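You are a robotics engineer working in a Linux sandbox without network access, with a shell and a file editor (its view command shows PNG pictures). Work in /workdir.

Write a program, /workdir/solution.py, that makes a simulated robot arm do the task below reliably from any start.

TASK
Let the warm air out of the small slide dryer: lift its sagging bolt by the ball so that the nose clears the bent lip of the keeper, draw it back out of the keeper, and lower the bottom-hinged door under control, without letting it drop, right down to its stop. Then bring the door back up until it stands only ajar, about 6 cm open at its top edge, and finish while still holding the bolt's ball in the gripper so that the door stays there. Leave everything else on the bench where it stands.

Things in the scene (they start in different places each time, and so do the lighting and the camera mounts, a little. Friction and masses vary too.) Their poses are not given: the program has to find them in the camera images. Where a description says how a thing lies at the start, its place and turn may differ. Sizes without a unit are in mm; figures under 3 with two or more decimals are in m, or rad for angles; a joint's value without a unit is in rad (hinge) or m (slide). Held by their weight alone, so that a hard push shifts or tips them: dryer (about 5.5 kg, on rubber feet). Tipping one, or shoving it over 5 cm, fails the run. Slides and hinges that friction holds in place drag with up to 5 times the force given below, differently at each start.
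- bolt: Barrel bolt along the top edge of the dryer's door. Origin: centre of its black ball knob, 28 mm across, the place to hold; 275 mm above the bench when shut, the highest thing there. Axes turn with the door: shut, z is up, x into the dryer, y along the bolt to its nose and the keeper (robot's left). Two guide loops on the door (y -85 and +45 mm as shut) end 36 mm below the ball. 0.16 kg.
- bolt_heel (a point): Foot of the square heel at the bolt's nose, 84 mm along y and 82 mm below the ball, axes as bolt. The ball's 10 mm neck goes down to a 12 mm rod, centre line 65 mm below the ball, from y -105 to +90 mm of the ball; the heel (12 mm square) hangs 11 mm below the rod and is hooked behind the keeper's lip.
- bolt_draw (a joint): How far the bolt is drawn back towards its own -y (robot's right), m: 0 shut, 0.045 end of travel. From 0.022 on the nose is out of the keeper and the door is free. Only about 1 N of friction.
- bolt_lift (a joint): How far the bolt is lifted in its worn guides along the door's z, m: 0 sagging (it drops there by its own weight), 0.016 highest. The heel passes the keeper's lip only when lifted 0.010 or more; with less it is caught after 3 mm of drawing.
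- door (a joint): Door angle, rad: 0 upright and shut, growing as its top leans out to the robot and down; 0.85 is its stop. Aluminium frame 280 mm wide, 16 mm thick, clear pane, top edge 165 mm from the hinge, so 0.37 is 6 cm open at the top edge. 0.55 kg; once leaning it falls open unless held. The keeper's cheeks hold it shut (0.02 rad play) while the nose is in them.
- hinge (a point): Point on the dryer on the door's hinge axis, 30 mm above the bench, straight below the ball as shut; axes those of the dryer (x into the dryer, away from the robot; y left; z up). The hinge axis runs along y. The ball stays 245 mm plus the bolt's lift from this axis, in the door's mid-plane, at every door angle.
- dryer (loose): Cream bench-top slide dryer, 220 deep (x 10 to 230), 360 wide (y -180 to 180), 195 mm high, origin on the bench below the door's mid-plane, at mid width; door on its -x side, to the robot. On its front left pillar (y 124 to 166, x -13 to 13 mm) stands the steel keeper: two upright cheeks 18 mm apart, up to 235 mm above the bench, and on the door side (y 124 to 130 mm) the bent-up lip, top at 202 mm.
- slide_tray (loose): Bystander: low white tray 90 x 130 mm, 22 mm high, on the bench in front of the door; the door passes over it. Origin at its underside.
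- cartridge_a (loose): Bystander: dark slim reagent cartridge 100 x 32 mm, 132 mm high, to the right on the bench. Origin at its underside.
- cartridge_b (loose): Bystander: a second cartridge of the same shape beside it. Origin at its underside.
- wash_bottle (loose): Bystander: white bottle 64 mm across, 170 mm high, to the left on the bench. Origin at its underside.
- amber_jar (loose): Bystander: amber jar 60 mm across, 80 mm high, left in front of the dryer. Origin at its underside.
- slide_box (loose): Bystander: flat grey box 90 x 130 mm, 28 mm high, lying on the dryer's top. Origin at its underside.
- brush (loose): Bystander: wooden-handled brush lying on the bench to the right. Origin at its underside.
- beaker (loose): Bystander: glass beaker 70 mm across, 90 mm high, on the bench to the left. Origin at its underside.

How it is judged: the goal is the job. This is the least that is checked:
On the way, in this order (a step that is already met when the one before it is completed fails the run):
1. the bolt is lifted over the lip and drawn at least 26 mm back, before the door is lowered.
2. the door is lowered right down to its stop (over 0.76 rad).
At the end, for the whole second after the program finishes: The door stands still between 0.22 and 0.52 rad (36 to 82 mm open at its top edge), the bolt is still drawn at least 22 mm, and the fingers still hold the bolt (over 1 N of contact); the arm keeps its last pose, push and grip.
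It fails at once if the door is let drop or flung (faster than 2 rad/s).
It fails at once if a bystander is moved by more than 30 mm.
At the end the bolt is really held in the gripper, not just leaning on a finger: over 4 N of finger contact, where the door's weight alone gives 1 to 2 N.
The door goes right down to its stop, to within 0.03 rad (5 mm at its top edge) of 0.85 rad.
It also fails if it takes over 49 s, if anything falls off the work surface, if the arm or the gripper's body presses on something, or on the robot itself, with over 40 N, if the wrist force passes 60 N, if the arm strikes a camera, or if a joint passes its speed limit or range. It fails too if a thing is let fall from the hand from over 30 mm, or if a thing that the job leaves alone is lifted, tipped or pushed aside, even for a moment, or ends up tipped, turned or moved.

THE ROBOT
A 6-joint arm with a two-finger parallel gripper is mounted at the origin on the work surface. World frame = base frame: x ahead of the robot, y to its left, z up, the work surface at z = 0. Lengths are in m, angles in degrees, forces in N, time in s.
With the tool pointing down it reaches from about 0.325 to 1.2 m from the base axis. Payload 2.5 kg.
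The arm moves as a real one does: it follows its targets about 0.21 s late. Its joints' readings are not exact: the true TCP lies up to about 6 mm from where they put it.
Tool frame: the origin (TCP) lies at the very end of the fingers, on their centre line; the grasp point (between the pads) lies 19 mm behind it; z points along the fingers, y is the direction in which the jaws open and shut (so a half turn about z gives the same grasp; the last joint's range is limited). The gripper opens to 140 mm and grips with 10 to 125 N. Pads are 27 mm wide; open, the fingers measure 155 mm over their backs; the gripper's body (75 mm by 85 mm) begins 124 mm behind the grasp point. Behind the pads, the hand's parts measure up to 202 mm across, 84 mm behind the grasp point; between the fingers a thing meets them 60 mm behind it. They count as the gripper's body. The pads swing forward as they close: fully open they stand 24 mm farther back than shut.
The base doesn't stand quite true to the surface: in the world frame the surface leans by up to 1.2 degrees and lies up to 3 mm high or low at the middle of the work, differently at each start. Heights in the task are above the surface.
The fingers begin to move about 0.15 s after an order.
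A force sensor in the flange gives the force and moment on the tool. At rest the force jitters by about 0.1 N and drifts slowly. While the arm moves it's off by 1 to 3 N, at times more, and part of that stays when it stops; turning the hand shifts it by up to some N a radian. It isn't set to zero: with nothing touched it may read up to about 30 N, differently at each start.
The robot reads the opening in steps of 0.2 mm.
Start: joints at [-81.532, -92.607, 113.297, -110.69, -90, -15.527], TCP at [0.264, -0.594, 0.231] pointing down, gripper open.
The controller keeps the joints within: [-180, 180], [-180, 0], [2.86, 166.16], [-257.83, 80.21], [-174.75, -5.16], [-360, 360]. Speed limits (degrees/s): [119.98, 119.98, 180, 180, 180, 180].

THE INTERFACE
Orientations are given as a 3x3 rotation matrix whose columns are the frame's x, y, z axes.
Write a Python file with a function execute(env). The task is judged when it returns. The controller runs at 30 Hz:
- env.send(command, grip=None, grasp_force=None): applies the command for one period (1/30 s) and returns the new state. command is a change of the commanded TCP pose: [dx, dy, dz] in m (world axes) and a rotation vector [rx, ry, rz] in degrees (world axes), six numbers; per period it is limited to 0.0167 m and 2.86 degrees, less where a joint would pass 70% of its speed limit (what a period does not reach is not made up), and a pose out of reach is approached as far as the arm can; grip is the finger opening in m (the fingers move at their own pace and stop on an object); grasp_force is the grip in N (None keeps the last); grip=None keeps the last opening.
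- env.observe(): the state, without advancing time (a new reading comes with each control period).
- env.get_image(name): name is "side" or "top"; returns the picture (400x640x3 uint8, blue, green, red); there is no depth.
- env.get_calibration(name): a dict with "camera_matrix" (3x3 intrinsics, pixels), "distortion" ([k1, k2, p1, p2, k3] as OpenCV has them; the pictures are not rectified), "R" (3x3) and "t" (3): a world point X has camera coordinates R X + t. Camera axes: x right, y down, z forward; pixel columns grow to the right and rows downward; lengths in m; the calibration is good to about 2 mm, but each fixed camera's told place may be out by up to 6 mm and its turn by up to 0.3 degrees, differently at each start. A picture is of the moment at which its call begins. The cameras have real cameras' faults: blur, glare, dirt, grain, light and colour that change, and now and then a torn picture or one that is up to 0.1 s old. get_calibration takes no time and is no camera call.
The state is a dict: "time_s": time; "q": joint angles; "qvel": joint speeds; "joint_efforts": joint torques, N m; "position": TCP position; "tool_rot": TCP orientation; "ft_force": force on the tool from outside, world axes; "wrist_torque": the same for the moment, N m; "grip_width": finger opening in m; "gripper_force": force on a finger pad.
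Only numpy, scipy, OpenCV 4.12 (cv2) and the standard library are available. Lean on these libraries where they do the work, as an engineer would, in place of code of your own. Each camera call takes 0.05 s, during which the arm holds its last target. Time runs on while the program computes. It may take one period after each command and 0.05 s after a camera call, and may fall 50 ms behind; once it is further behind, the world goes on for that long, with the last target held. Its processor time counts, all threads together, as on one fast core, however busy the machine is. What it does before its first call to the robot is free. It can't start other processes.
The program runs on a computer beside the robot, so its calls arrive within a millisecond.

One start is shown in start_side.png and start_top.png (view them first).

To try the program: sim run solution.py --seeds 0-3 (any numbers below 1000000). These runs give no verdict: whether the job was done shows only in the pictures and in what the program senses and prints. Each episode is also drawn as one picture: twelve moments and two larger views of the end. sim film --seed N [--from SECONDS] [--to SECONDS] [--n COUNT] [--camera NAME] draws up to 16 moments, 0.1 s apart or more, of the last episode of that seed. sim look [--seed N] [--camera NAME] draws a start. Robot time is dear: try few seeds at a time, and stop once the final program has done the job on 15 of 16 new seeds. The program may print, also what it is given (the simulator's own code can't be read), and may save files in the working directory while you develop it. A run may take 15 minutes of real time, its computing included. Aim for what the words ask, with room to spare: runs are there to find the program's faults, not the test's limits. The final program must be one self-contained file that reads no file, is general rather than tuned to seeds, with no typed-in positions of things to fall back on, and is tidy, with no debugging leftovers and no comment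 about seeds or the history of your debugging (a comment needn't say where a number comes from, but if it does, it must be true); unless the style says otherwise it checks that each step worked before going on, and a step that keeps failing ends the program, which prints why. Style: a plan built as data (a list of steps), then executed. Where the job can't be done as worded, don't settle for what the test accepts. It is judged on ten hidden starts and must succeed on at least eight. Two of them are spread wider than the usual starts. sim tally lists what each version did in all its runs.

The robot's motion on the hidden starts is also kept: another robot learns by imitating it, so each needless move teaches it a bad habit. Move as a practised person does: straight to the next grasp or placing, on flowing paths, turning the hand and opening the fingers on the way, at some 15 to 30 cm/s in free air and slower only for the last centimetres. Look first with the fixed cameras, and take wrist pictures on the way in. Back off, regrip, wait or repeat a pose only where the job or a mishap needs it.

View /workdir/start_side.png

View /workdir/start_top.png

```bash
cd /workdir; ls -la; sim --help; sim run --help; sim look --help; sim film --help; nproc; python3 -V
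```

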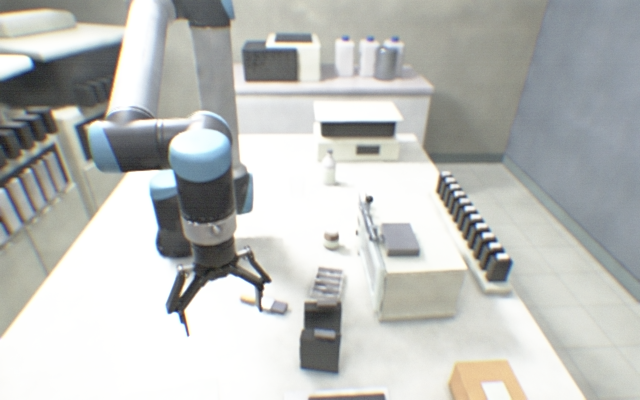

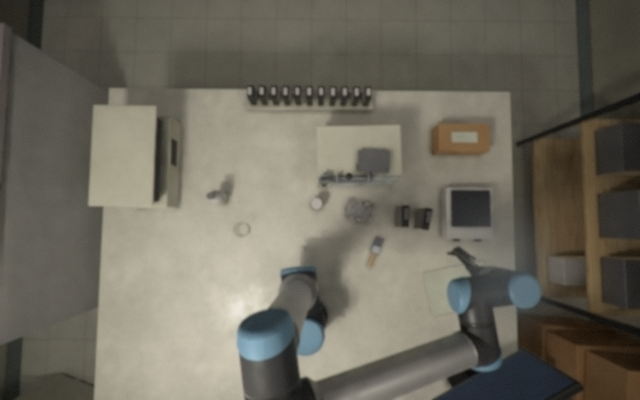

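```text
total 576
drwxr-xr-x  3 agent agent   4096 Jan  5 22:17 .
drwxr-xr-x 23 root  root    4096 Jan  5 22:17 ..
drwxr-xr-x  2 agent agent   4096 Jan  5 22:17 pics
-rw-r--r--  1 agent agent 288609 Jan  1  1970 start_side.png
-rw-r--r--  1 agent agent 286068 Jan  1  1970 start_top.png
usage: sim [-h] {run,look,film,tally} ...

positional arguments:
  {run,look,film,tally}

options:
  -h, --help            show this help message and exit
usage: sim run [-h] [--seeds SEEDS] [--film] program

positional arguments:
  program

options:
  -h, --help     show this help message and exit
  --seeds SEEDS
  --film
usage: sim look [-h] [--seed SEED] [--camera CAMERA]

options:
  -h, --help       show this help message and exit
  --seed SEED
  --camera CAMERA
usage: sim film [-h] [--seed SEED] [--from START] [--to STOP] [--n N]
                [--camera CAMERA]

options:
  -h, --help       show this help message and exit
  --seed SEED
  --from START
  --to STOP
  --n N
  --camera CAMERA
4
Python 3.13.15
```

```bash
cd /workdir; mkdir -p data; cat > cap.py <<'E'
import numpy as np, cv2, pickle, os
def execute(env):
    d={'cal':{n:env.get_calibration(n) for n in('side','top')},'st':env.observe()}
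    d['img']={n:[env.get_image(n) for i in range(4)] for n in('side','top')}
    k=0
    key='%.5f'%d['cal']['side']['t'][0]
    pickle.dump(d,open('data/c_%s.pkl'%key,'wb'))
    print(key,d['cal'],d['st'])
E
sim run cap.py --seeds 0-7; ls data pics
```

```text
seed 0: ran (1.7 s)
  peaks (forces smoothed over 0.04 s; joint_speed as a share of its limit): {'wrist_N': 0.03, 'joint_speed': 0.0}
  printed:
    -0.54085 {'side': {'camera_matrix': array([[391.65,   0.  , 327.07],
           [  0.  , 391.16, 201.83],
           [  0.  ,   0.  ,   1.  ]]), 'distortion': array([-0.05285,  0.06207,  0.00023,  0.00036, -0.02104]), 'R': array([[ 0.99413628, -0.10797808,  0.00581237],
           [-0.05224447, -0.52667799, -0.8484579 ],
           [ 0.0946761 ,  0.84317912, -0.52923095]]), 't': array([-0.54085102,  0.15236968,  1.40849153])}, 'top': {'camera_matrix': array([[291.31111111,   0.        , 319.65555556],
           [  0.        , 291.31111111, 205.47777778],
           [  0.        ,   0.        ,   1.        ]]), 'distortion': array([0., 0., 0., 0., 0.]), 'R': array([[-0.00735426, -0.99993043, -0.00922193],
           [-0.99691543,  0.00805208, -0.07806916],
           [ 0.07813798,  0.00861934, -0.99690529]]), 't': array([-0.04368044,  0.54898268,  1.35463463])}} {'time_s': 0.0, 'q': array([ -81.5322714 ,  -92.6073685 ,  113.29740266, -110.68957182,
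            -90.00025485,  -15.52814751]), 'qvel': array([ 0.09162508, -0.05248045, -0.20934603, -0.05049553, -0.18483568,
           -0.00717101]), 'joint_efforts': array([-3.91947567e-01, -3.95518482e+01, -4.49387809e+01, -4.32227523e+00,
           -1.63329949e-02,  8.23867350e-03]), 'position': array([ 0.26432348, -0.59383564,  0.23120718]), 'tool_rot': array([[ 4.06670889e-01, -9.13574730e-01, -5.58771261e-06],
           [-9.13574730e-01, -4.06670889e-01,  7.32642011e-06],
           [-8.96559233e-06,  2.12535126e-06, -1.00000000e+00]]), 'ft_force': array([  6.62970966,  12.20620602, -20.41119643]), 'wrist_torque': array([ 0.39451235, -0.03457304,  0.10855202]), 'gripper_force': 0.0, 'grip_width': 0.14012}
seed 1: ran (1.7 s)
  peaks (forces smoothed over 0.04 s; joint_speed as a share of its limit): {'wrist_N': 0.03, 'joint_speed': 0.0}
  printed:
    -0.53172 {'side': {'camera_matrix': array([[391.65,   0.  , 327.07],
           [  0.  , 391.16, 201.83],
           [  0.  ,   0.  ,   1.  ]]), 'distortion': array([-0.05285,  0.06207,  0.00023,  0.00036, -0.02104]), 'R': array([[ 0.99103693, -0.1274191 , -0.04012708],
           [-0.10353543, -0.542802  , -0.8334545 ],
           [ 0.08441696,  0.83013876, -0.55112922]]), 't': array([-0.53171935,  0.17927983,  1.40959835])}, 'top': {'camera_matrix': array([[291.31111111,   0.        , 319.65555556],
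           [  0.        , 291.31111111, 205.47777778],
           [  0.        ,   0.        ,   1.        ]]), 'distortion': array([0., 0., 0., 0., 0.]), 'R': array([[-2.01616715e-02, -9.99795894e-01, -1.29509083e-03],
           [-9.97270248e-01,  2.02027366e-02, -7.10204324e-02],
           [ 7.10321011e-02, -1.40335078e-04, -9.97474020e-01]]), 't': array([-0.02130735,  0.54629961,  1.37756185])}} {'time_s': 0.0, 'q': array([ -81.53181138,  -92.60694503,  113.29675113, -110.69002865,
            -90.0001291 ,  -15.52692618]), 'qvel': array([-0.03537654,  0.03744967, -0.14983948, -0.0414929 ,  0.191249  ,
            0.15380249]), 'joint_efforts': array([ 6.62645833e-01, -4.03527105e+01, -4.47562284e+01, -4.29672731e+00,
            4.82651196e-02,  1.88910297e-02]), 'position': array([ 0.26433045, -0.59384294,  0.23121095]), 'tool_rot': array([[ 4.06658750e-01, -9.13580134e-01, -1.65667820e-06],
           [-9.13580134e-01, -4.06658750e-01, -4.17376947e-06],
           [ 3.13937019e-06,  3.21080816e-06, -1.00000000e+00]]), 'ft_force': array([  1.6695963 , -12.01876147,  -5.27361595]), 'wrist_torque': array([0.03741753, 0.00952725, 0.00635948]), 'gripper_force': 0.0, 'grip_width': 0.14012}
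seed 2: ran (1.7 s)
  peaks (forces smoothed over 0.04 s; joint_speed as a share of its limit): {'wrist_N': 0.03, 'joint_speed': 0.0}
  printed:
    -0.55219 {'side': {'camera_matrix': array([[391.65,   0.  , 327.07],
           [  0.  , 391.16, 201.83],
           [  0.  ,   0.  ,   1.  ]]), 'distortion': array([-0.05285,  0.06207,  0.00023,  0.00036, -0.02104]), 'R': array([[ 0.99265966, -0.12017918,  0.0135561 ],
           [-0.05532267, -0.55088855, -0.83274318],
           [ 0.10754629,  0.8258806 , -0.55349347]]), 't': array([-0.55218991,  0.14430501,  1.40879498])}, 'top': {'camera_matrix': array([[291.31111111,   0.        , 319.65555556],
           [  0.        , 291.31111111, 205.47777778],
           [  0.        ,   0.        ,   1.        ]]), 'distortion': array([0., 0., 0., 0., 0.]), 'R': array([[ 0.01453338, -0.99983917,  0.01050756],
           [-0.99608964, -0.01539315, -0.08699705],
           [ 0.08714481, -0.00920211, -0.99615315]]), 't': array([-0.05750868,  0.55051934,  1.37271665])}} {'time_s': 0.0, 'q': array([ -81.53119209,  -92.60692587,  113.29704786, -110.68962378,
            -90.00063433,  -15.52655915]), 'qvel': array([-0.04500706, -0.09873871,  0.13437891,  0.06426524,  0.11023966,
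           -0.11206681]), 'joint_efforts': array([-6.38840574e-01, -3.94235093e+01, -4.49758591e+01, -4.32777432e+00,
           -2.45637394e-02, -1.46014847e-02]), 'position': array([ 0.26433292, -0.59383517,  0.2312065 ]), 'tool_rot': array([[ 4.06662772e-01, -9.13578343e-01, -1.22309993e-05],
           [-9.13578343e-01, -4.06662772e-01,  6.97017546e-06],
           [-1.13416934e-05,  8.33946521e-06, -1.00000000e+00]]), 'ft_force': array([ -0.50047914,  -4.26563591, -17.61805851]), 'wrist_torque': array([ 0.11817579, -0.25847643,  0.06070689]), 'gripper_force': 0.0, 'grip_width': 0.14012}
seed 3: ran (1.7 s)
  peaks (forces smoothed over 0.04 s; joint_speed as a share of its limit): {'wrist_N': 0.04, 'joint_speed': 0.0}
  printed:
    -0.52904 {'side': {'camera_matrix': array([[391.65,   0.  , 327.07],
           [  0.  , 391.16, 201.83],
           [  0.  ,   0.  ,   1.  ]]), 'distortion': array([-0.05285,  0.06207,  0.00023,  0.00036, -0.02104]), 'R': array([[ 0.99273032, -0.11702462,  0.02813813],
           [-0.03936983, -0.53664706, -0.84288786],
           [ 0.11373888,  0.83565254, -0.53735304]]), 't': array([-0.52903746,  0.14348742,  1.37884704])}, 'top': {'camera_matrix': array([[291.31111111,   0.        , 319.65555556],
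           [  0.        , 291.31111111, 205.47777778],
           [  0.        ,   0.        ,   1.        ]]), 'distortion': array([0., 0., 0., 0., 0.]), 'R': array([[ 0.02360857, -0.99963418, -0.01319656],
           [-0.99691108, -0.0225511 , -0.07523123],
           [ 0.07490611,  0.0149319 , -0.99707879]]), 't': array([-0.03292458,  0.5235835 ,  1.37845839])}} {'time_s': 0.0, 'q': array([ -81.53163271,  -92.6070115 ,  113.29659031, -110.68967103,
            -89.99950804,  -15.52717677]), 'qvel': array([-0.08450122,  0.09459436,  0.01619559,  0.08321462, -0.04304309,
           -0.09475538]), 'joint_efforts': array([-9.07500747e-01, -4.02885444e+01, -4.47926062e+01, -4.28021494e+00,
           -5.00650907e-02, -2.77462940e-03]), 'position': array([ 0.26433606, -0.59384082,  0.23121276]), 'tool_rot': array([[ 4.06665595e-01, -9.13577087e-01,  8.72970460e-06],
           [-9.13577087e-01, -4.06665595e-01, -3.27537959e-07],
           [ 3.84930169e-06, -7.84205968e-06, -1.00000000e+00]]), 'ft_force': array([5.87760584, 0.24066599, 1.06512915]), 'wrist_torque': array([-0.01372681, -0.07532393,  0.05459004]), 'gripper_force': 0.0, 'grip_width': 0.14012}
seed 4: ran (1.7 s)
  peaks (forces smoothed over 0.04 s; joint_speed as a share of its limit): {'wrist_N': 0.05, 'joint_speed': 0.0}
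  printed:
    -0.51166 {'side': {'camera_matrix': array([[391.65,   0.  , 327.07],
           [  0.  , 391.16, 201.83],
           [  0.  ,   0.  ,   1.  ]]), 'distortion': array([-0.05285,  0.06207,  0.00023,  0.00036, -0.02104]), 'R': array([[ 0.99728119, -0.07287598, -0.01092383],
           [-0.04927953, -0.54933699, -0.83414651],
           [ 0.05478838,  0.83241694, -0.55143474]]), 't': array([-0.51166324,  0.1526763 ,  1.45607915])}, 'top': {'camera_matrix': array([[291.31111111,   0.        , 319.65555556],
           [  0.        , 291.31111111, 205.47777778],
           [  0.        ,   0.        ,   1.        ]]), 'distortion': array([0., 0., 0., 0., 0.]), 'R': array([[ 0.01189059, -0.99987491, -0.01043003],
           [-0.99680168, -0.0110284 , -0.07915046],
           [ 0.07902553,  0.01133782, -0.99680812]]), 't': array([-0.03223434,  0.55128314,  1.38007265])}} {'time_s': 0.0, 'q': array([ -81.53170279,  -92.60692588,  113.29691901, -110.68930377,
            -90.0000314 ,  -15.52720611]), 'qvel': array([-0.01223357,  0.04704815, -0.05502165, -0.07578415, -0.08654125,
            0.03755507]), 'joint_efforts': array([ 5.79419617e-01, -4.06377709e+01, -4.47203025e+01, -4.28519922e+00,
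           -1.02945890e-03, -1.10661799e-02]), 'position': array([ 0.26433127, -0.59383622,  0.23120731]), 'tool_rot': array([[ 4.06664945e-01, -9.13577376e-01, -2.31377489e-06],
           [-9.13577376e-01, -4.06664945e-01,  1.18196793e-05],
           [-1.17391227e-05, -2.69283684e-06, -1.00000000e+00]]), 'ft_force': array([-14.92777258,  -1.48895743,  -4.377227  ]), 'wrist_torque': array([-0.06851567,  0.40755165,  0.11156435]), 'gripper_force': 0.0, 'grip_width': 0.14012}
seed 5: ran (1.7 s)
  peaks (forces smoothed over 0.04 s; joint_speed as a share of its limit): {'wrist_N': 0.03, 'joint_speed': 0.0}
  printed:
    -0.52238 {'side': {'camera_matrix': array([[391.65,   0.  , 327.07],
           [  0.  , 391.16, 201.83],
           [  0.  ,   0.  ,   1.  ]]), 'distortion': array([-0.05285,  0.06207,  0.00023,  0.00036, -0.02104]), 'R': array([[ 0.9910148 , -0.13152082, -0.02432987],
           [-0.08938091, -0.51588135, -0.85198444],
           [ 0.09950236,  0.84650381, -0.52300151]]), 't': array([-0.52237621,  0.19284412,  1.40708662])}, 'top': {'camera_matrix': array([[291.31111111,   0.        , 319.65555556],
           [  0.        , 291.31111111, 205.47777778],
           [  0.        ,   0.        ,   1.        ]]), 'distortion': array([0., 0., 0., 0., 0.]), 'R': array([[-1.61914155e-02, -9.99868537e-01, -8.64725234e-04],
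           [-9.97162293e-01,  1.62111711e-02, -7.35157141e-02],
           [ 7.35200676e-02, -3.28052077e-04, -9.97293684e-01]]), 't': array([-0.03770982,  0.53616493,  1.36600863])}} {'time_s': 0.0, 'q': array([ -81.53160473,  -92.60741385,  113.29679834, -110.69037715,
            -89.99994713,  -15.52778446]), 'qvel': array([ 0.05561417,  0.19372083, -0.08602935, -0.18045873,  0.0527008 ,
           -0.00646937]), 'joint_efforts': array([-6.32900323e-01, -3.91674925e+01, -4.50654220e+01, -4.31895355e+00,
           -4.02279233e-02,  9.47634467e-03]), 'position': array([ 0.26433392, -0.59384312,  0.23121627]), 'tool_rot': array([[ 4.06675730e-01, -9.13572575e-01,  3.46402572e-06],
           [-9.13572575e-01, -4.06675730e-01, -1.70003981e-05],
           [ 1.69398327e-05,  3.74901042e-06, -1.00000000e+00]]), 'ft_force': array([  2.57016745, -14.27579622,  -2.87199175]), 'wrist_torque': array([-0.9919517 , -0.10323236, -0.38591145]), 'gripper_force': 0.0, 'grip_width': 0.14012}
seed 6: ran (1.7 s)
  peaks (forces smoothed over 0.04 s; joint_speed as a share of its limit): {'wrist_N': 0.03, 'joint_speed': 0.0}
  printed:
    -0.53116 {'side': {'camera_matrix': array([[391.65,   0.  , 327.07],
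           [  0.  , 391.16, 201.83],
           [  0.  ,   0.  ,   1.  ]]), 'distortion': array([-0.05285,  0.06207,  0.00023,  0.00036, -0.02104]), 'R': array([[ 0.99643883, -0.08342297,  0.01225815],
           [-0.03418859, -0.53262411, -0.8456611 ],
           [ 0.07707655,  0.84223047, -0.53357946]]), 't': array([-0.53116322,  0.15941593,  1.42370839])}, 'top': {'camera_matrix': array([[291.31111111,   0.        , 319.65555556],
           [  0.        , 291.31111111, 205.47777778],
           [  0.        ,   0.        ,   1.        ]]), 'distortion': array([0., 0., 0., 0., 0.]), 'R': array([[ 1.27392637e-02, -9.99918437e-01, -9.11471439e-04],
           [-9.98707484e-01, -1.26789695e-02, -4.92199716e-02],
           [ 4.92044006e-02,  1.53731954e-03, -9.98787547e-01]]), 't': array([-0.05757365,  0.54831658,  1.38282169])}} {'time_s': 0.0, 'q': array([ -81.53232163,  -92.6074907 ,  113.29679199, -110.68987648,
            -90.00078297,  -15.52663038]), 'qvel': array([-0.08459228,  0.16927913, -0.05325467, -0.04166983, -0.0970387 ,
            0.04146325]), 'joint_efforts': array([ 3.85750983e-01, -4.00556175e+01, -4.48419759e+01, -4.28266192e+00,
            4.00853175e-02,  9.08029990e-03]), 'position': array([ 0.26432082, -0.59384408,  0.23121613]), 'tool_rot': array([[ 4.06645898e-01, -9.13585855e-01, -1.20381754e-05],
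           [-9.13585855e-01, -4.06645898e-01, -1.19418817e-05],
           [ 6.01465953e-06,  1.58540239e-05, -1.00000000e+00]]), 'ft_force': array([-6.15026587, 16.41355616,  1.78280533]), 'wrist_torque': array([ 0.49993963,  0.23477565, -0.51083992]), 'gripper_force': 0.0, 'grip_width': 0.14012}
seed 7: ran (1.7 s)
  peaks (forces smoothed over 0.04 s; joint_speed as a share of its limit): {'wrist_N': 0.03, 'joint_speed': 0.0}
  printed:
    -0.50994 {'side': {'camera_matrix': array([[391.65,   0.  , 327.07],
           [  0.  , 391.16, 201.83],
           [  0.  ,   0.  ,   1.  ]]), 'distortion': array([-0.05285,  0.06207,  0.00023,  0.00036, -0.02104]), 'R': array([[ 0.99234486, -0.12221281, -0.0177679 ],
           [-0.08025061, -0.52877533, -0.84495946],
           [ 0.09386964,  0.83991706, -0.53453514]]), 't': array([-0.50993919,  0.16157453,  1.42620889])}, 'top': {'camera_matrix': array([[291.31111111,   0.        , 319.65555556],
           [  0.        , 291.31111111, 205.47777778],
           [  0.        ,   0.        ,   1.        ]]), 'distortion': array([0., 0., 0., 0., 0.]), 'R': array([[ 0.03001272, -0.99913432, -0.028807  ],
           [-0.99457367, -0.02697882, -0.10047562],
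           [ 0.09961147,  0.03166623, -0.9945224 ]]), 't': array([-0.03773992,  0.54308306,  1.34939248])}} {'time_s': 0.0, 'q': array([ -81.53215038,  -92.60691101,  113.29667661, -110.69054675,
            -90.00003452,  -15.52762878]), 'qvel': array([-0.03288319,  0.01069423,  0.07050252, -0.02351277,  0.19596448,
           -0.11140617]), 'joint_efforts': array([-9.38921907e-01, -3.93000294e+01, -4.50156571e+01, -4.28439624e+00,
           -5.43885880e-02, -2.82390501e-02]), 'position': array([ 0.26432812, -0.59384839,  0.23121251]), 'tool_rot': array([[ 4.06664548e-01, -9.13577553e-01,  1.41175544e-06],
           [-9.13577553e-01, -4.06664548e-01, -1.35736865e-05],
           [ 1.29747262e-05,  4.23018899e-06, -1.00000000e+00]]), 'ft_force': array([  3.48309809, -11.49558557,   1.20915551]), 'wrist_torque': array([-0.26153925, -0.09775935, -0.12578624]), 'gripper_force': 0.0, 'grip_width': 0.14012}
8 run
data:
c_-0.50994.pkl
c_-0.51166.pkl
c_-0.52238.pkl
c_-0.52904.pkl
c_-0.53116.pkl
c_-0.53172.pkl
c_-0.54085.pkl
c_-0.55219.pkl

pics:
```

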